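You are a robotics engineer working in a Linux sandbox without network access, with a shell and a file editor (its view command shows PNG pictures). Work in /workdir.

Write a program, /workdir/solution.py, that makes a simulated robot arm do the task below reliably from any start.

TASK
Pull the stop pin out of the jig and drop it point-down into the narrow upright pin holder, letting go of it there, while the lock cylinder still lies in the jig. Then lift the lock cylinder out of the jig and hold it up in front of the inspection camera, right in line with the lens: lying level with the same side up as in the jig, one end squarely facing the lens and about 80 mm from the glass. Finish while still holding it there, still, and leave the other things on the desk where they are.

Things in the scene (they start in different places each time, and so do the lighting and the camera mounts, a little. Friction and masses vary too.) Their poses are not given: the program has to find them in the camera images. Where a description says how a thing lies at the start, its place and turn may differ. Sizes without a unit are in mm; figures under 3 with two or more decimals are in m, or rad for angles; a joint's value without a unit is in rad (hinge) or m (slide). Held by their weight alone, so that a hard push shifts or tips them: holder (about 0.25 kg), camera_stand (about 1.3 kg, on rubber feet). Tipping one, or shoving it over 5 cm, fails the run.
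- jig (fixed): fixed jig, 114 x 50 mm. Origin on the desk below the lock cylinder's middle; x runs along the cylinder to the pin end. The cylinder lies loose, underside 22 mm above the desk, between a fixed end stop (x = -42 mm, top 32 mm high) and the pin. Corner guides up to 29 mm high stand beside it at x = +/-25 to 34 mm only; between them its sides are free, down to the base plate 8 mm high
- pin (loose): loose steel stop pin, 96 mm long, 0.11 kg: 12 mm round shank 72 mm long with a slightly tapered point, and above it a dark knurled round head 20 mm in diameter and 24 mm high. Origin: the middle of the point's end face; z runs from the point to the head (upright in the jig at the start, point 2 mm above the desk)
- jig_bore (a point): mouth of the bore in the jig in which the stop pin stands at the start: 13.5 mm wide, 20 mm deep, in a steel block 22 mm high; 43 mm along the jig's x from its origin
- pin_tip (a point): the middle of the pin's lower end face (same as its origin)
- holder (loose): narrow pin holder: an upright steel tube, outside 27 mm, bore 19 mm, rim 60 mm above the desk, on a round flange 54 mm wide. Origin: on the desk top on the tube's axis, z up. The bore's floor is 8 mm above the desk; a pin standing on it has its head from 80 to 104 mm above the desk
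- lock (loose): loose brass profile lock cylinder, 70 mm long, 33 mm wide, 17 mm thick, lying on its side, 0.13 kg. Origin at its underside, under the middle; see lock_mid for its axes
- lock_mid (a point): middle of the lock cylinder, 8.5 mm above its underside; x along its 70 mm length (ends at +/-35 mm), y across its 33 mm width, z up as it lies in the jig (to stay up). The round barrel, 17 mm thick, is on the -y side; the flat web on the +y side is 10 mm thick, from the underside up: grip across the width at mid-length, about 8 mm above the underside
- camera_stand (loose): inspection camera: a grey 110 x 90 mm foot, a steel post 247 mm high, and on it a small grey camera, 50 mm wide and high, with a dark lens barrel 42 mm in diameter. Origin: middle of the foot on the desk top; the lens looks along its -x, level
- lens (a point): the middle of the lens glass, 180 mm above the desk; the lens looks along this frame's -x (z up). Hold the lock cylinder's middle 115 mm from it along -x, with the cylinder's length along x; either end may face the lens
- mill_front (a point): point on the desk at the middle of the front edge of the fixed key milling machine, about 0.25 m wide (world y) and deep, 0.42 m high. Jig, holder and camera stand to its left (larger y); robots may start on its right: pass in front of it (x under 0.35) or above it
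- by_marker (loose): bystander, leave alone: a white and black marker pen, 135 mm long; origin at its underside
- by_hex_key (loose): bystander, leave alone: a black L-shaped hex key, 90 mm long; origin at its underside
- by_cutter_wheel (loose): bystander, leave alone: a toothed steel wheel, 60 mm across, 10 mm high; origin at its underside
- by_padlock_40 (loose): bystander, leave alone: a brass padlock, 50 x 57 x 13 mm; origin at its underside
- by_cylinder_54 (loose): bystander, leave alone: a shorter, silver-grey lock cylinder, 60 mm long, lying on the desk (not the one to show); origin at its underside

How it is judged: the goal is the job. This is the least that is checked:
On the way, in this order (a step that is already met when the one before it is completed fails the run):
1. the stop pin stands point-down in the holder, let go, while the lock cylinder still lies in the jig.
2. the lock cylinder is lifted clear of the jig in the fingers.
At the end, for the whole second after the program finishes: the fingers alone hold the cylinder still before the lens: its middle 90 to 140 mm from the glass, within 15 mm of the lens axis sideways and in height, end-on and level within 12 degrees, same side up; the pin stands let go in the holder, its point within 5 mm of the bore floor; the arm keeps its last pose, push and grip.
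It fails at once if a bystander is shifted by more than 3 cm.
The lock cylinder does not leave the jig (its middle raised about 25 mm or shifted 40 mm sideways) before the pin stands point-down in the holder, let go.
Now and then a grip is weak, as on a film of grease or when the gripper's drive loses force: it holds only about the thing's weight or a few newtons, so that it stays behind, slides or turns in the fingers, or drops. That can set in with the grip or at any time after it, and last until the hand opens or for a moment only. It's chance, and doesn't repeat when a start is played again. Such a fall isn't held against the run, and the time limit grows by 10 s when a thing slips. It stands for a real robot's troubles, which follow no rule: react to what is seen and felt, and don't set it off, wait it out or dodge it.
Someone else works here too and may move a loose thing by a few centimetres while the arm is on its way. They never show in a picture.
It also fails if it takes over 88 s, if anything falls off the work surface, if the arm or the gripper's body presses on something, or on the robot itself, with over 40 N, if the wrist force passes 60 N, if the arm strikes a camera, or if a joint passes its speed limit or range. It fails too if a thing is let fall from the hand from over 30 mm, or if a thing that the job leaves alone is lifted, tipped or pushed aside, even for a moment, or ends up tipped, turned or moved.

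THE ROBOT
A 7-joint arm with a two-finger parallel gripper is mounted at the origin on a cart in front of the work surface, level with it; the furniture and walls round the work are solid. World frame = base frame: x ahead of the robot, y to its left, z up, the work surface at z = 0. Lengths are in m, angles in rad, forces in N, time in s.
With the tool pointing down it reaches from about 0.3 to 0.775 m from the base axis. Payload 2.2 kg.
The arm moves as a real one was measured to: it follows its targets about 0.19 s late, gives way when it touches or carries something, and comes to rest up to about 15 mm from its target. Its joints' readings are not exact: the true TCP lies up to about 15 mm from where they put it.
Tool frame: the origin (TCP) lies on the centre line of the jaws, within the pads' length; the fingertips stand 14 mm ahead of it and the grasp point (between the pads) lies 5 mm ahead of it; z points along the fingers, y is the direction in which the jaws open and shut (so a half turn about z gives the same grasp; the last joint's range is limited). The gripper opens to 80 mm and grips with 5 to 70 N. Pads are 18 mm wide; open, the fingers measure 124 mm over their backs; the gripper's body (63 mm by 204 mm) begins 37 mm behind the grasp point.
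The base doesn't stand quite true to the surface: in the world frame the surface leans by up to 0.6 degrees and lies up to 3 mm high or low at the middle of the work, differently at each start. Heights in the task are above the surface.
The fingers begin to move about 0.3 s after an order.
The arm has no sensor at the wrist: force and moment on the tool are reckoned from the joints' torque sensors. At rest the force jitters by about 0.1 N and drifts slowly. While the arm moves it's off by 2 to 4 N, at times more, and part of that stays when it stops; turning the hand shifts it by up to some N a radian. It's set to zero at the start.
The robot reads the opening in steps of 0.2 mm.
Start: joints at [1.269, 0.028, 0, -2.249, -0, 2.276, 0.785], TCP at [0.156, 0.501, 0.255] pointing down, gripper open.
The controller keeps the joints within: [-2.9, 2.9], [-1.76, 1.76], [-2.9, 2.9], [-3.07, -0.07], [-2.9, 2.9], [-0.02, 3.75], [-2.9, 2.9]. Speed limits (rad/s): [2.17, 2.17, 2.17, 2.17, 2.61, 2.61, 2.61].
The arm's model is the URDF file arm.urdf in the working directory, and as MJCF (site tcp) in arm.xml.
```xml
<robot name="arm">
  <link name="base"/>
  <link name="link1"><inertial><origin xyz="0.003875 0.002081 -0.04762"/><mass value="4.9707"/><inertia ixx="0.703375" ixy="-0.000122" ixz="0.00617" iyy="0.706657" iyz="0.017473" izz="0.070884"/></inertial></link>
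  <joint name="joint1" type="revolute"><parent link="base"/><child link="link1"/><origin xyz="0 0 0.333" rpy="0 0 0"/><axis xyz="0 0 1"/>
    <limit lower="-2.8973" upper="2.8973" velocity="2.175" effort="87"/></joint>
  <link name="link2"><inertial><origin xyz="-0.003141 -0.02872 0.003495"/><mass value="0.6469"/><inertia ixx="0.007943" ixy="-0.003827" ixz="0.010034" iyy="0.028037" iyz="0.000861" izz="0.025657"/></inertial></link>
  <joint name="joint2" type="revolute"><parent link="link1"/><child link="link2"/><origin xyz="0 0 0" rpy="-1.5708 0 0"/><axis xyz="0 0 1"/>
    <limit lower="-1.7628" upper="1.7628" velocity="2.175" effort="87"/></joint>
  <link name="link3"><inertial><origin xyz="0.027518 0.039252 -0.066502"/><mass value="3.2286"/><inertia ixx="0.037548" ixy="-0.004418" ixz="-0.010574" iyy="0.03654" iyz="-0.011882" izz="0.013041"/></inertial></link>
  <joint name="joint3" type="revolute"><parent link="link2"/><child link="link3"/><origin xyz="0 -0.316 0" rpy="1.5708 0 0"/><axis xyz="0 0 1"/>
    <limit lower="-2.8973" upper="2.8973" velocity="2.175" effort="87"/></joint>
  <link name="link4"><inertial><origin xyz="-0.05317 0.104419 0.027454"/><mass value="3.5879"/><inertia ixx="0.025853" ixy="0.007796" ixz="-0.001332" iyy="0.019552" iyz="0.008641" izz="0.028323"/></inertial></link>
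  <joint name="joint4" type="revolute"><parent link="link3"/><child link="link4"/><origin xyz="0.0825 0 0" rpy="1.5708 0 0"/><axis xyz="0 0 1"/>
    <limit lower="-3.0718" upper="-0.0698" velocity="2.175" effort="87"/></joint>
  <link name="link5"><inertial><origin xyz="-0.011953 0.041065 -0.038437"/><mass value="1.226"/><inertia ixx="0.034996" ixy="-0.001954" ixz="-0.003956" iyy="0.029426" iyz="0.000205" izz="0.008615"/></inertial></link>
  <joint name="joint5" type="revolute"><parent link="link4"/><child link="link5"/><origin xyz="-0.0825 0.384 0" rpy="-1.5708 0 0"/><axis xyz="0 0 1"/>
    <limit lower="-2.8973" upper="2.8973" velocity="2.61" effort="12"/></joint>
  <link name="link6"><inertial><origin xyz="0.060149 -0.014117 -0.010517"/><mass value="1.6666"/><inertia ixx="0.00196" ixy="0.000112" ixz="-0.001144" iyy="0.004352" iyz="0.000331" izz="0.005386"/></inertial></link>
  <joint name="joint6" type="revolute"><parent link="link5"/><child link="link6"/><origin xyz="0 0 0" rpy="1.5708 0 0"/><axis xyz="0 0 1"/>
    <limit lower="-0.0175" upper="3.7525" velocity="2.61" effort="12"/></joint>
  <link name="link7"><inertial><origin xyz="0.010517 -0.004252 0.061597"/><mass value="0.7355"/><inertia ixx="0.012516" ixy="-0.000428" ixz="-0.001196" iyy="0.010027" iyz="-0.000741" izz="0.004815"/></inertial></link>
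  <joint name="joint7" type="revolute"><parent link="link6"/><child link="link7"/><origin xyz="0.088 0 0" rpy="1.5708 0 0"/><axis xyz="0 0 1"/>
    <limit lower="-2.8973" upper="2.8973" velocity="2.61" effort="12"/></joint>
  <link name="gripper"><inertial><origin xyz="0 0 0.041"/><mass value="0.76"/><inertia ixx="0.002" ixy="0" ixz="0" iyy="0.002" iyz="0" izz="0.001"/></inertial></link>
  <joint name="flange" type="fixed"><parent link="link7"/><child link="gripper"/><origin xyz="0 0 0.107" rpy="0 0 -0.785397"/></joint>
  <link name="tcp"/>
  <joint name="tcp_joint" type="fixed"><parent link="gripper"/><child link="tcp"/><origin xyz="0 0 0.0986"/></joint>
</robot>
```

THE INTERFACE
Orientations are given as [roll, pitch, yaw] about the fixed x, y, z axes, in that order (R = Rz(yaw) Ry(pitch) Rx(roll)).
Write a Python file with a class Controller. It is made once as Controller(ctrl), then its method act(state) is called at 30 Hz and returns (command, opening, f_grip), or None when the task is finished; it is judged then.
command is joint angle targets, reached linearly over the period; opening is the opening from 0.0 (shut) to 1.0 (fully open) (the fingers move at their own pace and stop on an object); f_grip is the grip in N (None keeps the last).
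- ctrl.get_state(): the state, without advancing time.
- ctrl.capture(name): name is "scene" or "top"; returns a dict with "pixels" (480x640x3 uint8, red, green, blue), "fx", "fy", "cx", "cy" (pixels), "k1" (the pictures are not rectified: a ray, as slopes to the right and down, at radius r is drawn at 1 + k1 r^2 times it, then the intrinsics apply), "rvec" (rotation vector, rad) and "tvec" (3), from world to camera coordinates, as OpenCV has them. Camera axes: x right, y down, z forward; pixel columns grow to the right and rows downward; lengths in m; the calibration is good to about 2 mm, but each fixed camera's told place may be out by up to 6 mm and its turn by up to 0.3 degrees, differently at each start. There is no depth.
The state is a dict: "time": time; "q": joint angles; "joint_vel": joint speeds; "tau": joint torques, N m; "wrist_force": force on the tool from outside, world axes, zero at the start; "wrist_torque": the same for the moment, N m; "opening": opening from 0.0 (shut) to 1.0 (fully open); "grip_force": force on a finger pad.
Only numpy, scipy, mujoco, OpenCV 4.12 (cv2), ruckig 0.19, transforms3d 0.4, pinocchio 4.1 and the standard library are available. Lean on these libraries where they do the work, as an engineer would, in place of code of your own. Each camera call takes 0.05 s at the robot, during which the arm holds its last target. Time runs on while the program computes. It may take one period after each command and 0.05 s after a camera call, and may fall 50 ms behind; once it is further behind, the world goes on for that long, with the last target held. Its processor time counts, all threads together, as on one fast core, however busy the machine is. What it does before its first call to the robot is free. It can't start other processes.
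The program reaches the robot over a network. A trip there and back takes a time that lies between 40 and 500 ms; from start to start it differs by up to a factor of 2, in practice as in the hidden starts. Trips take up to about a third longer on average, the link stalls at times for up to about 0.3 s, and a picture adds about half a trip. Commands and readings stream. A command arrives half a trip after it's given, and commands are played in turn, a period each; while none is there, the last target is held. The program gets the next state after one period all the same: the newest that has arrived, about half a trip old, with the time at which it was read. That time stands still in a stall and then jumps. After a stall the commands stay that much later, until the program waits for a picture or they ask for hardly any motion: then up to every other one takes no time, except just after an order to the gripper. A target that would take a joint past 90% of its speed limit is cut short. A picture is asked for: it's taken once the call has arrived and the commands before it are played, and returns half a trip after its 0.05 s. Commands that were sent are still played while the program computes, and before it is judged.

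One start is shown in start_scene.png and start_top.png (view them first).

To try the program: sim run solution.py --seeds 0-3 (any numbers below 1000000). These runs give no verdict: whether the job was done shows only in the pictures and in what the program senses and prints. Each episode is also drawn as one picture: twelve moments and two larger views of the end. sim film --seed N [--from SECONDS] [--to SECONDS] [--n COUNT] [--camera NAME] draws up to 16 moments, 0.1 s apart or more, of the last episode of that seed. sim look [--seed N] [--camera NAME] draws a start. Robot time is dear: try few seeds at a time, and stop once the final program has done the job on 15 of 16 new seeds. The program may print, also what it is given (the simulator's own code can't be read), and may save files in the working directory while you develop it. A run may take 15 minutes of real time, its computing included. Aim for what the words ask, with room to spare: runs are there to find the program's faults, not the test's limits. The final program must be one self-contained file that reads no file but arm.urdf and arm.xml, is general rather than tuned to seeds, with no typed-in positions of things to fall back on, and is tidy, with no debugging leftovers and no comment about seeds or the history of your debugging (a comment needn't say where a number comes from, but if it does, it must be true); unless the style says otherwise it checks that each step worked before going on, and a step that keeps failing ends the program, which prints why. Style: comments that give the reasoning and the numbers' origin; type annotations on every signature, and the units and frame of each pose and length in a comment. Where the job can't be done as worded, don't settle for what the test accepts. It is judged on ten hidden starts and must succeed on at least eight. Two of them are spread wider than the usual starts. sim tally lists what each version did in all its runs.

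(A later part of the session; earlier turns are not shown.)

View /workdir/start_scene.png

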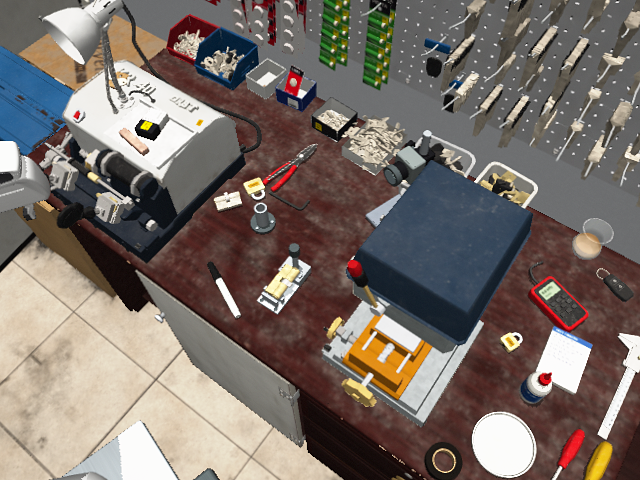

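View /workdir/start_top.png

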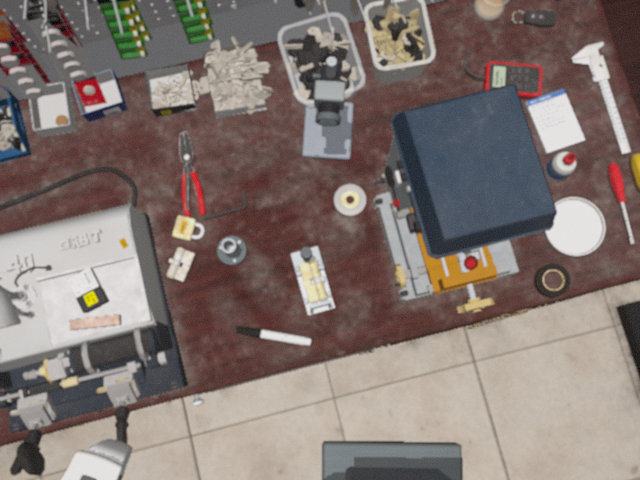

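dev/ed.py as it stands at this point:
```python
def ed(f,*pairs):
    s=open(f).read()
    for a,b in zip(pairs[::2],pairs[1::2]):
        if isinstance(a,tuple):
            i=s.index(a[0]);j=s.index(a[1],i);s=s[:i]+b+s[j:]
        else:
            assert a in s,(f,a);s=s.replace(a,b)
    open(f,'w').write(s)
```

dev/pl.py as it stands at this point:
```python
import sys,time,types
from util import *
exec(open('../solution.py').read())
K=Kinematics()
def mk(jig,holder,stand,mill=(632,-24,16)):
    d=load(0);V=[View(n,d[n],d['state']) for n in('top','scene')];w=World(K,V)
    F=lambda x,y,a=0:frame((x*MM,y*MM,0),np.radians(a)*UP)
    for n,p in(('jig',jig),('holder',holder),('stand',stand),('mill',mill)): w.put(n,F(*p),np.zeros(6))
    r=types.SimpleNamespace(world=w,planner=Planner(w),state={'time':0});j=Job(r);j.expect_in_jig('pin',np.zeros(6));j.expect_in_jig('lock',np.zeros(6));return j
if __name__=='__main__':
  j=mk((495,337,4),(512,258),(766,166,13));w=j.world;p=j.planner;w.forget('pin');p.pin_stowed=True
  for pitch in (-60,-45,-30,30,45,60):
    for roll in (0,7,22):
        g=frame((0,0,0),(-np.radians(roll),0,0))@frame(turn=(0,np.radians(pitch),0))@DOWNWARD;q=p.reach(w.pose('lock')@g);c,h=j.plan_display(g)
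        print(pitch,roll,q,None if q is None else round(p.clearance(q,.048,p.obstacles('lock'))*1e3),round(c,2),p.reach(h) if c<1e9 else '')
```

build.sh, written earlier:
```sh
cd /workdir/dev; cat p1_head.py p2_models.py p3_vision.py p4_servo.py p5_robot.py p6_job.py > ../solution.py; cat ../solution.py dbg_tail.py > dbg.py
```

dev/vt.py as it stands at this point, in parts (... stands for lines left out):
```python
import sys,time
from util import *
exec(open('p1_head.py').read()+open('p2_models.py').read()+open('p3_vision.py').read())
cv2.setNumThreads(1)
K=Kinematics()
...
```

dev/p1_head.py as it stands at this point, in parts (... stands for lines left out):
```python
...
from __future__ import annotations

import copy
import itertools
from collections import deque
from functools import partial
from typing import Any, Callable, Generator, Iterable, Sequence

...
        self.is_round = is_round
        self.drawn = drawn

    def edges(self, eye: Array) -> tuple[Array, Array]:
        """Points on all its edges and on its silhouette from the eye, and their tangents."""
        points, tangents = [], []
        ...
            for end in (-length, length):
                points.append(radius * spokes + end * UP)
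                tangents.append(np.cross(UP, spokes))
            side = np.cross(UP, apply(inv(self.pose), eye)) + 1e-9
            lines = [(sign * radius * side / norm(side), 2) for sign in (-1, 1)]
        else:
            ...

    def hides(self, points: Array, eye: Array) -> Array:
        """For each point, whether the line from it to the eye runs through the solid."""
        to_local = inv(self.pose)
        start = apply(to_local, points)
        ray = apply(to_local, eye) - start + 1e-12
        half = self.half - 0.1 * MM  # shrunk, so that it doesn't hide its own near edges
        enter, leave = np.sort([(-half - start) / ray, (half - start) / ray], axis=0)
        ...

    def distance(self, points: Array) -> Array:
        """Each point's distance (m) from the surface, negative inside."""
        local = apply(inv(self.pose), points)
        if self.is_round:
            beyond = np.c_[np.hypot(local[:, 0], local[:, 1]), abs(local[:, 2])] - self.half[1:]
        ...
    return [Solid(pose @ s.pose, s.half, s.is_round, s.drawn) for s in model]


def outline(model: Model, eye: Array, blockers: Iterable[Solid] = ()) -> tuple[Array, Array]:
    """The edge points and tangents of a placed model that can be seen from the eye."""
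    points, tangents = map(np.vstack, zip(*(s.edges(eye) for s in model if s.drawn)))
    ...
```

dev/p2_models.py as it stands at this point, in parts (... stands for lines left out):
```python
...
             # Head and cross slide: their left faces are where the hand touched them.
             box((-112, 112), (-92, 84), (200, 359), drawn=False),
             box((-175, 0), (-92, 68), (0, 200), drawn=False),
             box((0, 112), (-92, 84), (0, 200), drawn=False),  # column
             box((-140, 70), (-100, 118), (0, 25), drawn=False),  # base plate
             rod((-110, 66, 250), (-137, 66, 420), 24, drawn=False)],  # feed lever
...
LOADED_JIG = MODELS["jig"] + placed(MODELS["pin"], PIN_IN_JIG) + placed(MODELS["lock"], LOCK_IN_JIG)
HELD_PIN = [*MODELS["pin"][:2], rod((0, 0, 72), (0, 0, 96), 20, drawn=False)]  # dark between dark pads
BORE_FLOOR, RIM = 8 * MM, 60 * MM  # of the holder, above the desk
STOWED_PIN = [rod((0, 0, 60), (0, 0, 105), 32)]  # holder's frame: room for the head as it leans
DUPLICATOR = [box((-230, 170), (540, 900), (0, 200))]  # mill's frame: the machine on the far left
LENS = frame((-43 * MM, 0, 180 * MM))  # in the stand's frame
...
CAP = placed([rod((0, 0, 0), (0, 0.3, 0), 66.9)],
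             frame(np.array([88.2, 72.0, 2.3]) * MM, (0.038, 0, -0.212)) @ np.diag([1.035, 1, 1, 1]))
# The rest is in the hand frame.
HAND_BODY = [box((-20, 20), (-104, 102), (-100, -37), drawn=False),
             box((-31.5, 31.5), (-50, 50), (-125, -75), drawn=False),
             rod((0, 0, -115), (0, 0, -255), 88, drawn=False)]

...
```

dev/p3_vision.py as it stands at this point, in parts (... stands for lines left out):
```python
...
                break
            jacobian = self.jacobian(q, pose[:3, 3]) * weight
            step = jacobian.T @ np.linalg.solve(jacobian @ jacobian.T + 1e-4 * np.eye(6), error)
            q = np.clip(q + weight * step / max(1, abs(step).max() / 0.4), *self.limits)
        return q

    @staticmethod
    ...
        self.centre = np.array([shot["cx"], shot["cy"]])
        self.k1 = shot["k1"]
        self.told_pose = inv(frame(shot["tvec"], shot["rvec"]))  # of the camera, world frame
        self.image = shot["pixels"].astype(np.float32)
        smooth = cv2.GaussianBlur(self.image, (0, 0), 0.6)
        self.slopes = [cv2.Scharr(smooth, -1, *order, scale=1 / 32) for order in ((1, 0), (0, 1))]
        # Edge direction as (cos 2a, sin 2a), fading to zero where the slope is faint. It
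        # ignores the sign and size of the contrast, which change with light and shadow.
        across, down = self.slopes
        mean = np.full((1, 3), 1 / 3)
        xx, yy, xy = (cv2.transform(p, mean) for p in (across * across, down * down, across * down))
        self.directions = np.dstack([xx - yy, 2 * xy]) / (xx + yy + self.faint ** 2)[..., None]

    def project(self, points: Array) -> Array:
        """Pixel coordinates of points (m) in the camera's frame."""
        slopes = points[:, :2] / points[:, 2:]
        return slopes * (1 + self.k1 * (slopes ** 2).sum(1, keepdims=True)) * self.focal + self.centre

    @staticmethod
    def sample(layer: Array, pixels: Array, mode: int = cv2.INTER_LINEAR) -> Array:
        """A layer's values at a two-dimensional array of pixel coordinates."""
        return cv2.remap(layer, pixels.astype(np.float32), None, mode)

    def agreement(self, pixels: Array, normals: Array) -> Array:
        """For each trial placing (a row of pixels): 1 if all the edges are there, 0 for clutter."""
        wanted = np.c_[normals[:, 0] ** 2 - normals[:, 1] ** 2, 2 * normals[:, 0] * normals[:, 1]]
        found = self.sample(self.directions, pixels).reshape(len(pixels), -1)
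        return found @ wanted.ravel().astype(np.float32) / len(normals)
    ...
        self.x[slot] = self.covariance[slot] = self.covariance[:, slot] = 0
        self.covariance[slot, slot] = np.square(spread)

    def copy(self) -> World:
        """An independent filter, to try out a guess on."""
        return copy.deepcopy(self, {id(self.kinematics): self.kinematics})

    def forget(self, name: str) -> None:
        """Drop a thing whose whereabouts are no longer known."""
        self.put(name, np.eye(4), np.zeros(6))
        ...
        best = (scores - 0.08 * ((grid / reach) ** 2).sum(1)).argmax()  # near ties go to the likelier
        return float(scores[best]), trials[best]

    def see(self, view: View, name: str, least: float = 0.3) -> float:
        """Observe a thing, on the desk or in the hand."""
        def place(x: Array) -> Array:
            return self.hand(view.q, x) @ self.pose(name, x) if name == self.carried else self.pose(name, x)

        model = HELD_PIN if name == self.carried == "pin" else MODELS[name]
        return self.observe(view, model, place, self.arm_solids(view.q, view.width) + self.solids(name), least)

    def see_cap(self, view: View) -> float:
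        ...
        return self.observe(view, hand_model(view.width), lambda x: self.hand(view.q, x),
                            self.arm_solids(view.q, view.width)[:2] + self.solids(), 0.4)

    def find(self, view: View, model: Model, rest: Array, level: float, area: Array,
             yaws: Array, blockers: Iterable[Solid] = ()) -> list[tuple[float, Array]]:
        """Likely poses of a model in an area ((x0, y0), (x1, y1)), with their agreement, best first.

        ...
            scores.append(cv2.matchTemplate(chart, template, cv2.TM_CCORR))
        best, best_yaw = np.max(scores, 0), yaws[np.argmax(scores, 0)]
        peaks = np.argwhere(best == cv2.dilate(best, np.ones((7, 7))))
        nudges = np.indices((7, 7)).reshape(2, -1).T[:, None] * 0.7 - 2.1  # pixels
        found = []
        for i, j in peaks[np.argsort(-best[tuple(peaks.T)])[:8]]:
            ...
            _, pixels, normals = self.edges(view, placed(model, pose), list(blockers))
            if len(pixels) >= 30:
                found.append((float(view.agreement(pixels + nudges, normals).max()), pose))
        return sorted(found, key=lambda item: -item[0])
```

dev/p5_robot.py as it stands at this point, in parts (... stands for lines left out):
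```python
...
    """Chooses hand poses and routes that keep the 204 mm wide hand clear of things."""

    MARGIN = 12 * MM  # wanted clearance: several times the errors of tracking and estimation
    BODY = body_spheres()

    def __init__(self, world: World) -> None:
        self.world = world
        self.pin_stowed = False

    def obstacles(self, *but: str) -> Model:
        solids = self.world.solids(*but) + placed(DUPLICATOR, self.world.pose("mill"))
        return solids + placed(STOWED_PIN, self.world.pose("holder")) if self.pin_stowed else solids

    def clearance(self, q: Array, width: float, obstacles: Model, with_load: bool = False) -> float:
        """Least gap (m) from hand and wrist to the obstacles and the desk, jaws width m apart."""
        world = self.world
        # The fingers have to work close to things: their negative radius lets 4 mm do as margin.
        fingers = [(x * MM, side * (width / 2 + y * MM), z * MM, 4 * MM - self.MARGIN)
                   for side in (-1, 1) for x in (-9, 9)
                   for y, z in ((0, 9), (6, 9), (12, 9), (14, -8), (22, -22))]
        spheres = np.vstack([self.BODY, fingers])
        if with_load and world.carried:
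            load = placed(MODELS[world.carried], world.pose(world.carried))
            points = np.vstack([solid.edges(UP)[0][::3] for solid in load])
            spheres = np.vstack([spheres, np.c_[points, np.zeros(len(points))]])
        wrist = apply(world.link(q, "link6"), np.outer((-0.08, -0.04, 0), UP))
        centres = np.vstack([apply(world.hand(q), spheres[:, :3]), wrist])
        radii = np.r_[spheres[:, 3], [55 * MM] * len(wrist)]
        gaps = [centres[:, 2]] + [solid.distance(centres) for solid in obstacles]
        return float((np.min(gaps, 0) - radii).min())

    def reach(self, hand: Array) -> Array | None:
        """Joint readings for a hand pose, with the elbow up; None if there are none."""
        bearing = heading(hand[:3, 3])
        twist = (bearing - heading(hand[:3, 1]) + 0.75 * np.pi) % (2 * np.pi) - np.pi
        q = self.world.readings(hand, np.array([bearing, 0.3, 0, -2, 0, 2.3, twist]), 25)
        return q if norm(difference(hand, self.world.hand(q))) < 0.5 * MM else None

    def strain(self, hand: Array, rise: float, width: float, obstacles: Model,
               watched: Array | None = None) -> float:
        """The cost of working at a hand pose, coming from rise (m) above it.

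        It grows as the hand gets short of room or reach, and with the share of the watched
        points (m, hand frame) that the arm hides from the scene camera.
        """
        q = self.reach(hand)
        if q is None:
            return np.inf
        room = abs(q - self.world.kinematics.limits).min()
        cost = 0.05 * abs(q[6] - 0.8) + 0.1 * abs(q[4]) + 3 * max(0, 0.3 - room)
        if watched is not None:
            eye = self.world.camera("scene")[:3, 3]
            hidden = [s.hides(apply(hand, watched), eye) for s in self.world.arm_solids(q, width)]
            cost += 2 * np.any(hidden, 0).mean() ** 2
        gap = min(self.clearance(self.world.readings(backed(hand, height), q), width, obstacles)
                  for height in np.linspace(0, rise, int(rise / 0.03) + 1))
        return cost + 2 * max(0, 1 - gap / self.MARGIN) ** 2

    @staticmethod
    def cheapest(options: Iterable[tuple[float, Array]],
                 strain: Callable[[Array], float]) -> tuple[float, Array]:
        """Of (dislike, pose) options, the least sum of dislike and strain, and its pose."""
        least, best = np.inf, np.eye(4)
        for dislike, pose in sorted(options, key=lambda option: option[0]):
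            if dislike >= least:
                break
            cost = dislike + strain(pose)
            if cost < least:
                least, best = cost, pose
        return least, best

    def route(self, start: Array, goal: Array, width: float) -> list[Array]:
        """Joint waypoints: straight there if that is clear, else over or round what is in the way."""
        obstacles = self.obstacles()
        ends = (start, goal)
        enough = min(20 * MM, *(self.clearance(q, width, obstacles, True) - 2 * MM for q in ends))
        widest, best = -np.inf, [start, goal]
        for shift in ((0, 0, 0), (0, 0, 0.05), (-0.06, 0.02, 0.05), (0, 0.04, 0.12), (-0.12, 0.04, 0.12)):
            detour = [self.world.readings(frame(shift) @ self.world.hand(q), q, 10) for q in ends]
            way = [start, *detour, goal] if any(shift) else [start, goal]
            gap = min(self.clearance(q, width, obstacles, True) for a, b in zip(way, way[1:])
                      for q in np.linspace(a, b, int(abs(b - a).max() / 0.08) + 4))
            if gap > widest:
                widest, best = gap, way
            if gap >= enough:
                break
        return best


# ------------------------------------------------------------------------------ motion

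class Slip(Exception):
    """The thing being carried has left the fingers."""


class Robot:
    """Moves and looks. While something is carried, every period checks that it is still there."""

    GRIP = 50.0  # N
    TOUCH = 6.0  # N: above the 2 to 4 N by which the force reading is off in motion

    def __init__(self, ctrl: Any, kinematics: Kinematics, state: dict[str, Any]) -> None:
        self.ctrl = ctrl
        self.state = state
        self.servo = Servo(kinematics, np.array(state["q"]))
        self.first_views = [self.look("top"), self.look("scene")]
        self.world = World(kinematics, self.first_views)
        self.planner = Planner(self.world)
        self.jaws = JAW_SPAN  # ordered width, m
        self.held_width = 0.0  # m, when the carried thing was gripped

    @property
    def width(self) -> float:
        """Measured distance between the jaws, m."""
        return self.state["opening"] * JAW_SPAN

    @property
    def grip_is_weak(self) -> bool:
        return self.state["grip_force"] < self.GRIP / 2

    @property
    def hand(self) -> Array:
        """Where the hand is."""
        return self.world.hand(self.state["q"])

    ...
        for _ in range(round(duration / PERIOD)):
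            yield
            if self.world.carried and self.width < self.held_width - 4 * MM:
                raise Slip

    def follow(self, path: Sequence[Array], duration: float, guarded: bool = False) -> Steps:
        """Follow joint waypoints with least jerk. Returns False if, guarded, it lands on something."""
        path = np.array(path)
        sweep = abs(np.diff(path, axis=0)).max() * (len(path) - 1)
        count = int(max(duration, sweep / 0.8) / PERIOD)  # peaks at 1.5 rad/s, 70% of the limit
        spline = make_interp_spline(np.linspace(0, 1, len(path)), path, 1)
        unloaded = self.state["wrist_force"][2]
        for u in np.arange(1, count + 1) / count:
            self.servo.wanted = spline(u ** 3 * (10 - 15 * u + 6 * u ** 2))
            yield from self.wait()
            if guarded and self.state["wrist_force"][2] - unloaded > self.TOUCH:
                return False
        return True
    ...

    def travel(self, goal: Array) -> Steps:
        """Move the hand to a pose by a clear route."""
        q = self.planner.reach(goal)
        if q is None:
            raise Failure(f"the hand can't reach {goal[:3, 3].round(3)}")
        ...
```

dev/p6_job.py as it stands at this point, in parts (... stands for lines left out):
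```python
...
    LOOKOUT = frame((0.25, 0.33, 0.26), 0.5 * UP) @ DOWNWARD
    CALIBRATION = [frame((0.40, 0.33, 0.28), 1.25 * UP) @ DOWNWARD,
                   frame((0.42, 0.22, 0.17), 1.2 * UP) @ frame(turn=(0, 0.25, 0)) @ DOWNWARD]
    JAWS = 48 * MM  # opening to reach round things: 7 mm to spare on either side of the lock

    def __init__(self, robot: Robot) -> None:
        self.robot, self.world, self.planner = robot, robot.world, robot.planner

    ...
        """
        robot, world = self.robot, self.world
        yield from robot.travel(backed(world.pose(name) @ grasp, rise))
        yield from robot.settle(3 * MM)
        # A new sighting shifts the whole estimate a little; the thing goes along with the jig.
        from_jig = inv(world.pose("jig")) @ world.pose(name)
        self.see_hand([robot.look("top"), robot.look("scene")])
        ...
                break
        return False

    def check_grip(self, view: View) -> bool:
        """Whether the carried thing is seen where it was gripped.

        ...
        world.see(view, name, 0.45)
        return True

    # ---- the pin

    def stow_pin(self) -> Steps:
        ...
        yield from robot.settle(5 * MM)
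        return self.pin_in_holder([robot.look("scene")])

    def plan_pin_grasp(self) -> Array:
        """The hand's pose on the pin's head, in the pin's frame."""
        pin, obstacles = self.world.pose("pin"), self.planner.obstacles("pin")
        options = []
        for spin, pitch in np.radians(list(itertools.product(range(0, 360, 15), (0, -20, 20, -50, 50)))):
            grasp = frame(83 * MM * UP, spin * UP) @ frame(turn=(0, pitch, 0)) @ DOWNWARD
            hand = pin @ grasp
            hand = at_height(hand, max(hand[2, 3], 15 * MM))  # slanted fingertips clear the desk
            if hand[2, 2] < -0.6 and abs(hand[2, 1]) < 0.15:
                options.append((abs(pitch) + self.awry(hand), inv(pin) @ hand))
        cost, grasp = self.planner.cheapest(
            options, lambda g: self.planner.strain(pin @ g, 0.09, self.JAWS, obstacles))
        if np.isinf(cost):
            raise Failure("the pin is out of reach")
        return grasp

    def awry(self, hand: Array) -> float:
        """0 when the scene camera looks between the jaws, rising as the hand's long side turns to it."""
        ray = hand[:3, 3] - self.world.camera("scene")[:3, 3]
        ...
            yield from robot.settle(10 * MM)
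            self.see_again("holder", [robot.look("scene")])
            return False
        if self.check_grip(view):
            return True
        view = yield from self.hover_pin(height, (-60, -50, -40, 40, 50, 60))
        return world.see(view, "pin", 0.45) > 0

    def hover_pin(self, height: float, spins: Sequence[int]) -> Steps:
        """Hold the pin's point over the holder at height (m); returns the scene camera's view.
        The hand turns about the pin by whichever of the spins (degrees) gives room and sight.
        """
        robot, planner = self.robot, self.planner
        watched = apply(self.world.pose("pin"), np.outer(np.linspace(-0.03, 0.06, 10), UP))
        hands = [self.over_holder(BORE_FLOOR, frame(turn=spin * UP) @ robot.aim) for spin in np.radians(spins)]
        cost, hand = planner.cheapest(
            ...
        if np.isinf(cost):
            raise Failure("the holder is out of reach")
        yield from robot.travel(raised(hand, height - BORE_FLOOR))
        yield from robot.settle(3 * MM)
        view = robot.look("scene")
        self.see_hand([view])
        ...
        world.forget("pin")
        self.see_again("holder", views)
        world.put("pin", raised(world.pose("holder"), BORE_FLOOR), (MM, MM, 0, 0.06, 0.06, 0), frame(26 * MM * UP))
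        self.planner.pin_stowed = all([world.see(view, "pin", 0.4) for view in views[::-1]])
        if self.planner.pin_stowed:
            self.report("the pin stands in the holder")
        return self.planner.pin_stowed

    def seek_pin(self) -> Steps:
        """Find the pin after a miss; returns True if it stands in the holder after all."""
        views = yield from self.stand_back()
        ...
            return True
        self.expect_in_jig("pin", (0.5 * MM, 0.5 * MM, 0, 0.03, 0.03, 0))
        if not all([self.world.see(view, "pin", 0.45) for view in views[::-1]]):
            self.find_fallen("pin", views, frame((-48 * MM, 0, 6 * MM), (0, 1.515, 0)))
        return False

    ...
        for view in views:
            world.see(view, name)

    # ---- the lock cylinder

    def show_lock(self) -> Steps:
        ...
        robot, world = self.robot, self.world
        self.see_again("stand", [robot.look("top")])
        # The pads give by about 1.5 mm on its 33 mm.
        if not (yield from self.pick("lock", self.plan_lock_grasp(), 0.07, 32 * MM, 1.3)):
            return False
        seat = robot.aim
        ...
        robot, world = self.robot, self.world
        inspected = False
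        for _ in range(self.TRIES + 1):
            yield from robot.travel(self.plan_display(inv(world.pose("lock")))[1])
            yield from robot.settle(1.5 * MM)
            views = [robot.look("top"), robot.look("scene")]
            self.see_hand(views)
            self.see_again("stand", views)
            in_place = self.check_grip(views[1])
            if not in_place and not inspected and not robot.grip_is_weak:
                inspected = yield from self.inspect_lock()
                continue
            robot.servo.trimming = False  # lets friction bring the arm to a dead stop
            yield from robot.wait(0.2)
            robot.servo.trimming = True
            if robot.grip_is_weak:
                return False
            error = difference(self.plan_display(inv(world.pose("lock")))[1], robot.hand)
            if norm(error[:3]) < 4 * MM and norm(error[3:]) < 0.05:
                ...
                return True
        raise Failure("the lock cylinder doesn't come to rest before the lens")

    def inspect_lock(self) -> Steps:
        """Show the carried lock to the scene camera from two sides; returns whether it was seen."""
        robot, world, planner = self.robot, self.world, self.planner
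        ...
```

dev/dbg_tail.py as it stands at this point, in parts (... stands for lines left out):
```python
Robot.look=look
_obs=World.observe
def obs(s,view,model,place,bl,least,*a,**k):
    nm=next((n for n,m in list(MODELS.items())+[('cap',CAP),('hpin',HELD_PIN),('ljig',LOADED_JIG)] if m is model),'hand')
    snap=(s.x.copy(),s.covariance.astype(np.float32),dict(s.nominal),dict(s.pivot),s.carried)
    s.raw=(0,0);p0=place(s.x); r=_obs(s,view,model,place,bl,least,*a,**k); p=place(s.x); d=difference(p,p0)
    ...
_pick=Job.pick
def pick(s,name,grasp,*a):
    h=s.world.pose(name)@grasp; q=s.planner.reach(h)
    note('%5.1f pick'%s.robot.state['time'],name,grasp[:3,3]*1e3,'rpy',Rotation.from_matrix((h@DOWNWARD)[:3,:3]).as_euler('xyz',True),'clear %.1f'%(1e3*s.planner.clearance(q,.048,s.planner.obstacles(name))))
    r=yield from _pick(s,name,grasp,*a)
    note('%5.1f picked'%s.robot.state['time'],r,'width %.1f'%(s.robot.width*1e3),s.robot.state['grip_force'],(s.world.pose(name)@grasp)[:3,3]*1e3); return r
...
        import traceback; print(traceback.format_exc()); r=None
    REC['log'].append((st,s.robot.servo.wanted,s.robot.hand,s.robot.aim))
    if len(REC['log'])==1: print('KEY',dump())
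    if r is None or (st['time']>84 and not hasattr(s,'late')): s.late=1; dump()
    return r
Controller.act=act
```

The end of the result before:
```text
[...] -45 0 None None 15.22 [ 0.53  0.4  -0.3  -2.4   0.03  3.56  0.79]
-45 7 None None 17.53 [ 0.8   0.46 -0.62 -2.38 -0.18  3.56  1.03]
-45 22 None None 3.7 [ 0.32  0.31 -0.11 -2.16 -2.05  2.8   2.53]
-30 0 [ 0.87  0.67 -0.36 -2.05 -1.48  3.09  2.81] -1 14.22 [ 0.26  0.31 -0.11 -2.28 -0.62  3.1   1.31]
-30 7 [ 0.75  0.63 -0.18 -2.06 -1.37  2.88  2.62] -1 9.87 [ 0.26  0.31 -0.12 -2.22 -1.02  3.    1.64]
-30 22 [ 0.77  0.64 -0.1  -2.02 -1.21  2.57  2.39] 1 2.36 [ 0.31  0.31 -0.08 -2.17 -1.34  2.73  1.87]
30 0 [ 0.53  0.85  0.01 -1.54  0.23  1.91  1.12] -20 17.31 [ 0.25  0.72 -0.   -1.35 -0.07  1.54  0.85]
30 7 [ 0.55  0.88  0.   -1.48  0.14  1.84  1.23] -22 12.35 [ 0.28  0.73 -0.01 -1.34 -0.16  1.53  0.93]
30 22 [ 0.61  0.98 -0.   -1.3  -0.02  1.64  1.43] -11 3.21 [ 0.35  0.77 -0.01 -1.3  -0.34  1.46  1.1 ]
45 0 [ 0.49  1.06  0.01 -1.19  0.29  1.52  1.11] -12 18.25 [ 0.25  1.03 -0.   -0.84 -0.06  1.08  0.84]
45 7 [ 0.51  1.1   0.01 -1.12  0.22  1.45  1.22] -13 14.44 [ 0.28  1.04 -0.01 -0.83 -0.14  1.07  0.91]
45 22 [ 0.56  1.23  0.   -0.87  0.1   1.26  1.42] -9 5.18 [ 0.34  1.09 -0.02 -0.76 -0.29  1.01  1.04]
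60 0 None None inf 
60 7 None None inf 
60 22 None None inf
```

```bash
cd /workdir/dev; python - <<'E'
from ed import ed
ed('p1_head.py','import itertools','import heapq\nimport itertools','from functools import partial','from functools import cached_property, partial',
'''    def edges(self, eye''','''    @cached_property
    def to_local(self) -> Array:
        return inv(self.pose)

    def edges(self, eye''','apply(inv(self.pose), eye)','apply(self.to_local, eye)','apply(inv(self.pose), points)','apply(self.to_local, points)',
'        to_local = inv(self.pose)\n','','apply(to_local','apply(self.to_local',
'''def outline(''','''def wireframe(model: Model) -> Array:
    """A thin set of points (m) on all of a model's edges."""
    return np.vstack([solid.edges(UP)[0][::3] for solid in model])


def gaps(points: Array, solids: Iterable[Solid]) -> Array:
    """Each point's distance (m) from the desk top or the nearest of the solids."""
    return np.min([points[:, 2]] + [solid.distance(points) for solid in solids], 0)


def outline(''')
ed('p2_models.py',
'box((0, 112), (-92, 84), (0, 200), drawn=False),  # column','box((0, 112), (-92, 108), (0, 200), drawn=False),  # column with its levers',
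('STOWED_PIN =','LENS ='),'''# The key cutter that bounds the work area on the left, and its lamp, in the mill's frame.
KEY_CUTTER = [box((-85, 170), (512, 850), (0, 235)), box((-180, -85), (512, 850), (0, 180)),
              box((-200, 60), (660, 850), (350, 600))]
''',
'box((-31.5, 31.5), (-50, 50), (-125, -75), drawn=False)','rod((0, 0, -85), (0, 0, -115), 63, drawn=False)',
'box((-20, 20), (-104, 102), (-100, -37)','box((-20, 20), (-102, 100), (-95, -37)')
ed('p3_vision.py',
'''            q = np.clip(q + weight * step / max(1, abs(step).max() / 0.4), *self.limits)
''','''            free = q + weight * step / max(1, abs(step).max() / 0.4)
            q = np.clip(free, *self.limits)
            weight[q != free] *= 0.3  # the others take over from a joint at its limit
''',
'''        self.image = shot["pixels"].astype(np.float32)
        smooth = cv2.GaussianBlur(self.image, (0, 0), 0.6)
''','''        self.image = shot["pixels"].astype(np.float32)
        self._find_edges()

    def brass_only(self) -> View:
        """This view with brass white (255) and all else black."""
        # Brass has 0.10 to 0.19 of this share in sun and shade; the red desk has under 0.04.
        yellow = (self.image[..., :2].min(2) - self.image[..., 2]) / (self.image.sum(2) + 30)
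        view = copy.copy(self)
        view.image = np.dstack([255 * np.clip((yellow - 0.06) / 0.04, 0, 1)] * 3)
        view.faint = 30.0
        view._find_edges()
        return view

    def news_since(self, earlier: View) -> View:
        """This view without the edges that an earlier one from the same camera had too."""
        view = copy.copy(self)
        old = np.clip((self.directions * earlier.directions).sum(2, keepdims=True), 0, 1)
        view.directions = self.directions * (1 - old)
        return view

    def _find_edges(self) -> None:
        smooth = cv2.GaussianBlur(self.image, (0, 0), 0.6)
''',
('    def copy(self)','    def forget('),'',
'''        model = HELD_PIN if name == self.carried == "pin" else MODELS[name]
        return self.observe(view, model, place,''','''        return self.observe(view, self.model(name), place,''',
'''    def see(self''','''    def model(self, name: str) -> Model:
        return HELD_PIN if name == self.carried == "pin" else MODELS[name]

    def see(self''',
'''    def find(self''','''    def refit_grip(self, views: Sequence[View]) -> bool:
        """Find how the carried thing has slid down or turned between the pads; False if unseen.

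        All views vote together, so that clutter behind the thing in one of them is outvoted.
        """
        name, gripped = self.carried, self.pose(self.carried)
        down = -self.hand(views[0].q)[2, :3] * (1, 0, 1)  # hand frame, in the plane of the pads
        grid = np.mgrid[-6:21.1:1.5, -4.5:4.6:1.5].reshape(2, -1).T * MM
        slides = grid @ [down, np.cross(down, (0, 1, 0))]
        turns = np.linspace(-1, 1, 51) * (0.45 if name == "pin" else 1.2)  # steps of 1.6 mm at its end
        scores = np.zeros((len(turns), len(slides))) - 8 * abs(grid[:, 1])  # gravity doesn't pull across
        for view in views:
            hand, to_camera = self.hand(view.q), inv(self.camera(view.camera))
            blockers = self.arm_solids(view.q, view.width)
            for score, turn in zip(scores, turns):
                model = placed(self.model(name), hand @ frame(turn=(0, turn, 0)) @ gripped)
                points, _, normals = self.edges(view, model, blockers)
                if len(points) >= 15:
                    trials = apply(to_camera, points + (slides @ hand[:3, :3].T)[:, None])
                    score += view.agreement(view.project(trials), normals) / len(views)
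        i, j = np.unravel_index(scores.argmax(), scores.shape)
        if scores[i, j] < 0.4:
            return False
        pose = frame(slides[j], (0, turns[i], 0)) @ gripped
        self.put(name, pose, (1 * MM, 0.4 * MM, 1.5 * MM, 0.008, np.diff(turns)[0], 0), inv(pose))
        return any([self.see(view, name) for view in views])

    def match(self, view: View, model: Model, blockers: Model, reach: int = 3) -> float:
        """A placed model's best agreement when shifted by up to reach steps of 0.7 pixels."""
        _, pixels, normals = self.edges(view, model, blockers)
        nudges = 0.7 * np.mgrid[-reach:reach + 1, -reach:reach + 1].reshape(2, -1).T[:, None]
        return float(view.agreement(pixels + nudges, normals).max()) if len(pixels) >= 25 else 0.0

    def find(self''',
('        nudges = np.indices','        return sorted(found'),'''        poses = [frame(np.r_[area[0] + cell * np.array([i, j]), 0], best_yaw[i, j] * UP) @ rest
                 for i, j in peaks[np.argsort(-best[tuple(peaks.T)])[:8]]]
        found = [(self.match(view, placed(model, pose), blockers), pose) for pose in poses]
''','yaws: Array, blockers: Iterable[Solid] = ())','yaws: Array, blockers: Model)',
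'''points[:, :2] / points[:, 2:]
        return slopes * (1 + self.k1 * (slopes ** 2).sum(1, keepdims''','''points[..., :2] / points[..., 2:]
        return slopes * (1 + self.k1 * (slopes ** 2).sum(-1, keepdims''')
ed('p5_robot.py',('    BODY = body','# ------------------------------------------------------------------------------ motion'),'''    BODY = body_spheres()
    # Wrist and forearm as spheres (centre and radius, m) in link5's frame.
    FOREARM = np.array([(0, 0, 0, 55), (0, 45, 0, 55), (0, 85, 0, 55), (0, 85, -70, 45),
                        (0, 75, -130, 42), (0, 40, -190, 55), (0, 0, -240, 62)]) * MM

    def __init__(self, world: World) -> None:
        self.world = world

    def obstacles(self, *but: str) -> Model:
        return self.world.solids(*but) + placed(KEY_CUTTER, self.world.pose("mill"))

    def hand_spheres(self, width: float, padding: float) -> Array:
        """Centres and radii (m, hand frame) for jaws width m apart, with the fingers padded (m)."""
        fingers = [(x * MM, side * (width / 2 + y * MM), z * MM, padding) for side in (-1, 1)
                   for x in (-9, 9) for y, z in ((0, 9), (6, 9), (12, 9), (14, -8), (22, -22))]
        return np.vstack([self.BODY, fingers])

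    @staticmethod
    def clearance(poses: Sequence[Array], spheres: Array, obstacles: Model) -> float:
        """Least gap (m) to the desk and the obstacles, of spheres carried to each of these poses."""
        centres = np.vstack([apply(pose, spheres[:, :3]) for pose in poses])
        return float((gaps(centres, obstacles) - np.tile(spheres[:, 3], len(poses))).min())

    def crowding(self, hand: Array, rise: float, width: float, obstacles: Model) -> float:
        """The cost of lacking room at a hand pose, coming from rise (m) above with jaws width m apart."""
        # The fingers have to work close to things, so 4 mm does as their margin.
        spheres = self.hand_spheres(width, 4 * MM - self.MARGIN)
        way = [backed(hand, height) for height in np.linspace(0, rise, int(rise / 0.03) + 1)]
        return self._shortfall(self.clearance(way, spheres, obstacles))

    def strain(self, hand: Array, obstacles: Model) -> float:
        """The cost of the arm's posture, and of the forearm's lacking room, at a hand pose."""
        q = self.reach(hand)
        if q is None:
            return np.inf
        gap = self.clearance([self.world.link(q, "link5")], self.FOREARM, obstacles)
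        return self._awkwardness(q) + self._shortfall(gap - 10 * MM)  # its spheres are rough

    def concealment(self, hand: Array, width: float) -> float:
        """The cost of the arm's hiding the carried thing from the scene camera at a hand pose."""
        world, q = self.world, self.reach(hand)
        if q is None:
            return np.inf
        points = wireframe(placed(MODELS[world.carried], hand @ world.pose(world.carried)))
        eye = world.camera("scene")[:3, 3]
        return 2 * np.any([s.hides(points, eye) for s in world.arm_solids(q, width)], 0).mean() ** 2

    def _shortfall(self, gap: float) -> float:
        return 2 * max(0, 1 - gap / self.MARGIN) ** 2

    def _awkwardness(self, q: Array) -> float:
        """Near 0 with the elbow up, the wrist straight and all joints 0.3 rad from their limits."""
        room = abs(q - self.world.kinematics.limits).min()
        return 0.1 * abs(q[2]) + 0.1 * abs(q[4]) + 0.05 * abs(q[6] - 0.8) + 15 * max(0, 0.3 - room) ** 2

    def reach(self, hand: Array, near: Array | None = None) -> Array | None:
        """Easy joint readings for a hand pose, if possible like near; None if there are none."""
        bearing = heading(hand[:3, 3])
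        twist = (bearing - heading(hand[:3, 1]) + 0.75 * np.pi) % (2 * np.pi) - np.pi
        least, best = np.inf, None
        for swivel in (0, -0.9, 0.9):  # a hand that leans back needs the elbow swung aside
            guess = np.array([bearing - 0.8 * swivel, 0.5, swivel, -2, 0, 2.3 + abs(swivel), twist])
            q = self.world.readings(hand, guess, 25)
            if norm(difference(hand, self.world.hand(q))) < 0.5 * MM:
                if swivel == 0 and self._awkwardness(q) < 0.2:
                    return q
                cost = self._awkwardness(q) + (0 if near is None else 0.2 * norm(q - near))
                if cost < least:
                    least, best = cost, q
        return best

    @staticmethod
    def cheapest(options: Iterable[tuple[float, Array]], *costs: Callable[[Array], float]) -> tuple[float, Array]:
        """Of (dislike, pose) options, the least sum of dislike and costs, and its pose.

        Costs are never negative, so each is worked out only for the option that is in the lead.
        """
        queue = [(dislike, 0, i, pose) for i, (dislike, pose) in enumerate(options)]
        heapq.heapify(queue)
        while queue and np.isfinite(queue[0][0]):
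            total, done, i, pose = heapq.heappop(queue)
            if done == len(costs):
                return total, pose
            heapq.heappush(queue, (total + costs[done](pose), done + 1, i, pose))
        return np.inf, np.eye(4)

    def choose(self, purpose: str, options: Iterable[tuple[float, Array]], *costs: Callable[[Array], float]) -> Array:
        """The cheapest option's pose. A cost over 12 means no reach, or an overlap of some 15 mm."""
        cost, pose = self.cheapest(options, *costs)
        if cost > 12:
            raise Failure(f"the hand has no room or reach to {purpose}")
        return pose

    def route(self, start: Array, goal: Array, width: float) -> list[Array]:
        """Joint waypoints: straight there if that is clear, else over or round what is in the way."""
        world, obstacles = self.world, self.obstacles()
        spheres = self.hand_spheres(width, 3 * MM)
        if world.carried:
            load = wireframe(placed(MODELS[world.carried], world.pose(world.carried)))
            spheres = np.vstack([spheres, np.c_[load, np.zeros(len(load))]])

        def gap(postures: Sequence[Array]) -> float:
            return min(self.clearance([world.hand(q) for q in postures], spheres, obstacles),
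                       self.clearance([world.link(q, "link5") for q in postures], self.FOREARM, obstacles))

        enough = min(25 * MM, gap([start, goal]) - 1 * MM)
        widest, best = -np.inf, [start, goal]
        for shift in ((0, 0, 0), (0, 0, 0.04), (-0.05, 0.02, 0.04), (-0.03, 0.04, 0.1), (-0.12, 0.03, 0.1)):
            detour = [world.readings(frame(shift) @ world.hand(q), q, 10) for q in (start, goal)]
            way = [start, *detour, goal] if any(shift) else [start, goal]
            narrowest = gap([q for a, b in zip(way, way[1:])
                             for q in np.linspace(a, b, int(abs(b - a).max() / 0.05) + 4)])
            if narrowest > widest:
                widest, best = narrowest, way
            if narrowest >= enough:
                break
        return best


''',
'self.planner.reach(goal)','self.planner.reach(goal, self.servo.wanted)',
'''was gripped

''','''was gripped
        self.faltered = False  # the grip has been felt weak since the carried thing was last checked

''',
'''                raise Slip
''','''                raise Slip
            self.faltered = bool(self.world.carried) and (self.faltered or self.grip_is_weak)
''',
'''is off in motion
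''','''is off in motion
    COLLISION = 25.0  # N
''',
'''        unloaded = self.state["wrist_force"][2]''','''        unloaded = self.state["wrist_force"]''',
'''            if guarded and self.state["wrist_force"][2] - unloaded > self.TOUCH:''','''            force = self.state["wrist_force"] - unloaded
            if norm(force) > self.COLLISION and not guarded:
                raise Failure("the arm ran into something")
            if guarded and (force[2] > self.TOUCH or norm(force) > self.COLLISION):''')
ed('p6_job.py',
('    def check_grip(','    # ---- the pin'),'''    def grip_holds(self, view: View) -> bool:
        """Whether the carried thing is felt and seen to be where it is thought to be in the hand."""
        world, name = self.world, self.world.carried
        gripped = world.pose(name)
        world.put(name, gripped, (2 * MM, 0.5 * MM, 5 * MM, 0.01, 0.15, 0), inv(gripped))
        seen = world.see(view, name, 0.4)
        shift, turn = norm(difference(world.pose(name), gripped).reshape(2, 3), axis=1)
        # Without a slip, the picture puts it up to about 2 mm and 3 degrees from where it was gripped.
        holds = seen > 0 and shift < 2.5 * MM and turn < np.radians(5) and not self.robot.faltered
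        self.robot.faltered = False
        world.put(name, gripped, (0.7 * MM, 0.3 * MM, 1 * MM, 0.008, 0.01, 0), inv(gripped))
        if holds:
            world.see(view, name)
        else:
            self.report(f"the {name} may have shifted in the fingers")
        return holds

    def find_fallen(self, name: str, views: Sequence[View], cues: Sequence[View], level: Array) -> None:
        """Find a dropped thing, lying on the desk or propped up on something.

        cues are the top and scene views with clutter removed. level is the thing's pose
        with its length along x and its middle at the origin.
        """
        world, model = self.world, MODELS[name]
        world.forget(name)
        others, eye = world.solids(), world.camera("top")[:3, 3]
        # From above, a gentle slope hardly shows; a steep one needs a search of its own.
        guesses = []
        for slope, variations in ((0, range(-32, 33, 8)), (50, (-10, 0, 10)), (-50, (-10, 0, 10))):
            height = 30 * MM if slope else 10 * MM
            rest = frame(height * UP, (0, np.radians(slope), 0)) @ level
            found = world.find(cues[0], model, rest, height, self.DESK_AREA, np.radians(range(0, 360, 8)), [])
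            for (_, pose), variation in itertools.product(found[:2], np.radians(variations)):
                pose = pose @ inv(level) @ frame(turn=(0, variation, 0)) @ level
                # It lies as low on the line of sight as the desk and the known things allow.
                lifts = np.outer(np.arange(-10, 60, 2) * MM, (eye - pose[:3, 3]) / eye[2])
                points = wireframe(placed(model, pose)) + lifts[:, None]
                free = gaps(points.reshape(-1, 3), others).reshape(len(lifts), -1).min(1) > -2 * MM
                guesses.append(frame(lifts[free.argmax()]) @ pose)
        scores = [np.mean([world.match(cue, placed(model, pose), others, reach) for cue, reach in zip(cues, (2, 4))])
                  for pose in guesses]
        world.put(name, guesses[np.argmax(scores)], (2 * MM, 2 * MM, 4 * MM, 0, 0.06, 0.05), inv(level))
        if max(scores) < 0.25 or not any([world.see(view, name, 0.4) for view in views]):
            raise Failure(f"the {name} has fallen and is not to be seen")
        self.report(f"the {name} has fallen to {(world.pose(name)[:3, 3] / MM).round()} mm")

''',
('    def plan_pin_grasp(','    def awry'),'''    def plan_pin_grasp(self) -> Array:
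        """The hand's pose on the pin's head, in the pin's frame.

        A lying pin is gripped at a slant, so that the hand can stand it up by leaning the other way.
        """
        planner, pin, obstacles = self.planner, self.world.pose("pin"), self.planner.obstacles("pin")
        options = []
        for spin, pitch in np.radians(list(itertools.product(range(0, 360, 15), (0, -20, 20, -50, 50, -62, 62)))):
            hand = pin @ frame(83 * MM * UP, spin * UP) @ frame(turn=(0, pitch, 0)) @ DOWNWARD
            hand = at_height(hand, max(hand[2, 3], self.LOWEST))
            if hand[2, 2] < -0.6 and abs(hand[2, 1]) < 0.15:  # from above, with the jaws about level
                options.append((1.5 * abs(pitch) + self.awry(hand), inv(pin) @ hand))
        return planner.choose("grip the pin", options,
                              lambda grasp: planner.crowding(pin @ grasp, 0.09, self.JAWS, obstacles),
                              lambda grasp: planner.strain(pin @ grasp, obstacles))

''',
'''either side of the lock
''','''either side of the lock
    LOWEST = 15 * MM  # height of the grasp point at which slanted fingertips just clear the desk
''',
'''        if self.check_grip(view):
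            return True
        view = yield from self.hover_pin(height, (-60, -50, -40, 40, 50, 60))
        return world.see(view, "pin", 0.45) > 0
''','''        if self.grip_holds(view):
            return True
        views = [view]
        for spins in ((-40, -30), (60, 70, 80)):  # higher up too, in case it hangs lower
            views.append((yield from self.hover_pin(height + 20 * MM, spins)))
        return world.refit_grip(views)
''',
('''        watched = apply(self.world.pose("pin")''','        yield from robot.settle(3 * MM)\n        view ='),'''        obstacles = planner.obstacles()
        hands = [self.over_holder(height, frame(turn=spin * UP) @ robot.aim) for spin in np.radians(spins)]
        yield from robot.travel(planner.choose(
            "hold the pin over the holder",
            [(self.awry(hand) + 0.15 * norm(difference(hand, robot.aim)[3:]), hand) for hand in hands],
            lambda hand: planner.crowding(raised(hand, BORE_FLOOR - height), height, self.JAWS, obstacles),
            lambda hand: planner.strain(raised(hand, BORE_FLOOR - height), obstacles),
            lambda hand: planner.concealment(hand, robot.width)))
''',
('        self.planner.pin_stowed = all','    def seek_pin'),'''        stands = all([world.see(view, "pin", 0.42) for view in views[::-1]])
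        if stands:
            self.report("the pin stands in the holder")
        return stands

''',
('            self.find_fallen("pin"','    # ---- the lock cylinder'),'''            cues = [view.news_since(first) for view, first in zip(views, self.robot.first_views)]
            self.find_fallen("pin", views, cues, frame((-48 * MM, 0, 0), (0, np.pi / 2, 0)))
        return False

''',
'self.plan_lock_grasp(), 0.07,','self.plan_lock_grasp(), 0.09,',
'in_place = self.check_grip(views[1])\n            if not in_place and not inspected and not robot.grip_is_weak:\n                inspected = yield from self.inspect_lock()\n',
'inspected &= not robot.faltered\n            if not (robot.grip_is_weak or inspected or self.grip_holds(views[1])):\n                inspected = yield from self.inspect_lock(views[1])\n',
'self.plan_display(inv(world.pose("lock")))[1]','self.plan_display()',
('    def inspect_lock(','class Controller'),'''    def inspect_lock(self, view: View) -> Steps:
        """Add two scene views of the carried lock to this one and fit its pose; False if unseen."""
        robot, planner = self.robot, self.planner
        obstacles, views = planner.obstacles(), [view]
        attitude = frame(-robot.aim[:3, 3]) @ robot.aim
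        spots = [robot.aim[:3, 3] + (-0.03, left, 0) for left in (0, 0.03, 0.06)]
        for yaws in ((15, 25, 35), (60, 70, 80)):  # degrees; the camera looks along about 55
            spins = np.radians(yaws) - (heading(attitude[:3, 1]) % np.pi - np.pi / 2)
            yield from robot.travel(planner.choose(
                "inspect the lock", [(0.0, frame(spot, spin * UP) @ attitude) for spot in spots for spin in spins],
                lambda hand: planner.crowding(hand, 0, robot.width, obstacles) + planner.strain(hand, obstacles),
                lambda hand: planner.concealment(hand, robot.width)))
            yield from robot.settle(5 * MM)
            views.append(robot.look("scene"))
        return self.world.refit_grip(views)

    def plan_lock_grasp(self) -> Array:
        """The hand's pose in the lock's frame, with room both where it lies and before the lens.

        The best grip is at the middle and square to the web. Pitching about the jaws' axis
        swings the body past the stowed pin, and rolling swings it away from the mill; the
        lock was seen to stay level in a grip rolled by 22 degrees.
        """
        planner, lock, obstacles = self.planner, self.world.pose("lock"), self.planner.obstacles("lock")
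        options = []
        for shift, pitch, roll, spin in itertools.product(
                np.array([0, -5, 5, -10]) * MM, np.radians([0, -15, 15, -28, 28, -40, 40, -50, 50]),
                np.radians([0, 7, 15, 22]), (0, np.pi)):
            depth = 2 * MM if roll < 0.2 else 0  # rolled further, the lower finger nears the base plate
            hand = (lock @ frame((shift, 0, -depth), (-roll, 0, 0)) @ frame(turn=(0, pitch, 0))
                    @ frame(turn=spin * UP) @ DOWNWARD)
            hand = at_height(hand, max(hand[2, 3], self.LOWEST))
            if shift * pitch >= 0 and hand[0, 0] > -0.5:  # both move the body one way; wrist untwisted
                dislike = 0.5 * abs(pitch) + (1 + hand[2, 2]) + 50 * abs(shift) + 1.5 * abs(roll - WEB_SLOPE)
                options.append((dislike, inv(lock) @ hand))
        crowding = partial(planner.crowding, rise=0, width=33 * MM, obstacles=obstacles)
        strain = partial(planner.strain, obstacles=obstacles)
        return planner.choose(
            "grip the lock and show it", options,
            lambda grasp: planner.crowding(lock @ grasp, 0.09, self.JAWS, obstacles),
            lambda grasp: planner.cheapest(self.displays(grasp), crowding)[0],
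            lambda grasp: strain(lock @ grasp),
            lambda grasp: strain(planner.cheapest(self.displays(grasp), crowding)[1]))

    def displays(self, grasp: Array) -> list[tuple[float, Array]]:
        """(dislike, hand pose) options for showing the lock, held with this grasp (in its frame).

        It belongs on the lens's axis. Only where the mill leaves the hand no room there does
        it give way, back, to the left and in roll, by up to half of what the task allows.
        """
        spot = self.world.pose("stand") @ LENS @ frame((-115 * MM, 0, 0))
        if grasp[0, 0] < 0:  # either end may face the lens: take the one that spares the wrist
            grasp = frame(turn=np.pi * UP) @ grasp
        return [(1.2 * give, spot @ frame((-give * 8 * MM, give * 7.5 * MM, 0), (-give * 0.1, 0, 0)) @ grasp)
                for give in np.linspace(0, 1, 4)]

    def plan_display(self) -> Array:
        """The hand pose that shows the carried lock to the lens."""
        crowding = partial(self.planner.crowding, rise=0, width=33 * MM, obstacles=self.planner.obstacles())
        return self.planner.choose("show the lock", self.displays(inv(self.world.pose("lock"))), crowding)

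    def seek_lock(self) -> Steps:
        """Find the lock cylinder after a miss; returns False, as it has still to be shown."""
        world = self.world
        web_side = world.pose("lock")[:3, 1]  # as it left the fingers
        views = yield from self.stand_back()
        if not self.pin_in_holder(views):
            raise Failure("the pin has been knocked out of the holder")
        cues = [view.brass_only() for view in views]
        self.find_fallen("lock", views, cues, np.eye(4))
        # The outline hardly tells barrel from web, but the barrel has a steel cam at mid-length.
        spots = apply(inv(world.camera("top")) @ world.pose("lock"), np.array([(0, -9, 8), (0, 9, 8)]) * MM)
        barrel, web = cues[0].sample(cues[0].image, cues[0].project(spots)[None])[0, :, 0]
        if barrel > web:
            world.put("lock", world.pose("lock") @ frame(turn=np.pi * UP), np.zeros(6))
        if world.pose("lock")[:3, 1] @ web_side < -0.5:
            raise Failure("the lock cylinder has landed upside down")
        return False


''')
ed('dbg_tail.py',"s.planner.clearance(q,.048,s.planner.obstacles(name))))","s.planner.clearance([h],s.planner.BODY,s.planner.obstacles(name))),q)","('hpin',HELD_PIN)","('pin',HELD_PIN)",
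"if r is None or","if r is None or norm(st['wrist_force'])>22 or")
E
cat > mc.py <<'E'
from pl import *
rng=np.random.default_rng(int(sys.argv[1]));N=int(sys.argv[2])
cases=[((495,337,4),(512,258),(766,166,13)),((558,146,8),(505,248),(748,250,-3)),((441,159,-21),(481,316),(778,136,2)),((477,177,-11),(462,324),(747,180,17))][int(sys.argv[1])::4]
while len(cases)<N:
    J=(rng.uniform(440,570),rng.uniform(120,340),rng.uniform(-40,30));H=(rng.uniform(400,620),rng.uniform(230,400));S=(rng.uniform(680,780),rng.uniform(150,280),rng.uniform(-18,18))
    d=np.subtract(H,J[:2]);a=np.radians(J[2]);al=d@(np.cos(a),np.sin(a));la=d@(-np.sin(a),np.cos(a))
    if np.hypot(max(abs(al)-57,0),max(abs(la)-25,0))>52 and norm(np.subtract(H,S[:2]))>120 and norm(np.subtract(J[:2],S[:2]))>150 and J[1]-.28*(J[0]-490)>118: cases.append((J,H,S))
for J,H,S in cases:
    j=mk(J,H,S);w=j.world;p=j.planner;t=time.process_time()
    cl=lambda h,*b:p.clearance([h],p.BODY,p.obstacles(*b))*1e3
    try:
        g=j.plan_pin_grasp();c0=cl(w.pose('pin')@g,'pin');w.put('pin',raised(w.pose('holder'),.008),np.zeros(6))
        g=j.plan_lock_grasp();h=w.pose('lock')@g;c1=cl(h,'lock');q=p.reach(h);cf=p.clearance([h],p.hand_spheres(.048,0)[-20:],p.obstacles('lock'))*1e3
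        w.put('lock',inv(g),np.zeros(6));w.carried='lock';hd=j.plan_display();c2=cl(hd)
        if min(c0,c1,c2)<7 or time.process_time()-t>1.5: print(np.round(J),np.round(apply(inv(w.pose('jig')),w.pose('holder')[:3,3])[:2]*1e3),np.round(S),'clr',np.round([c0,c1,cf,c2]),'g',round(g[0,3]*1e3),Rotation.from_matrix((g@DOWNWARD)[:3,:3]).as_euler('XYZ',True).round(),q.round(1),'%.1fs'%(time.process_time()-t))
    except Failure as e: print('FAIL',np.round(J),np.round(H),np.round(S),e,'%.1fs'%(time.process_time()-t))
E
sh build.sh; for i in 0 1 2 3; do OMP_NUM_THREADS=1 python mc.py $i 50 > mc$i.txt 2>&1 & done; wait; cat mc?.txt
```

```text
FAIL [495 337   4] [512 258] [766 166  13] the hand has no room or reach to grip the lock and show it 0.7s
[456. 325.   8.] [132.  39.] [738. 155.   8.] clr [56. 10.  7.  2.] g 0 [ -7. -15.   0.] [ 0.7  0.6 -0.1 -2.2 -0.7  2.9  1.9] 0.6s
[558 146   8] [-38. 108.] [748 250  -3] clr [13.  7.  5. 84.] g 5 [-7.  0.  0.] [ 0.3  0.6 -0.  -2.1 -0.2  2.6  1.1] 0.2s
[544. 336. -14.] [ -8. -82.] [691. 244. -16.] clr [26.  5.  5. 58.] g 5 [-7. 28. -0.] [ 0.5  1.   0.  -1.3  0.2  1.8  1.4] 0.4s
[454. 297.  21.] [140.   2.] [740. 158.  14.] clr [71. 29.  6. -6.] g 0 [-15.   0.  -0.] [ 0.7  0.6 -0.  -2.1 -0.4  2.6  1.4] 0.9s
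```

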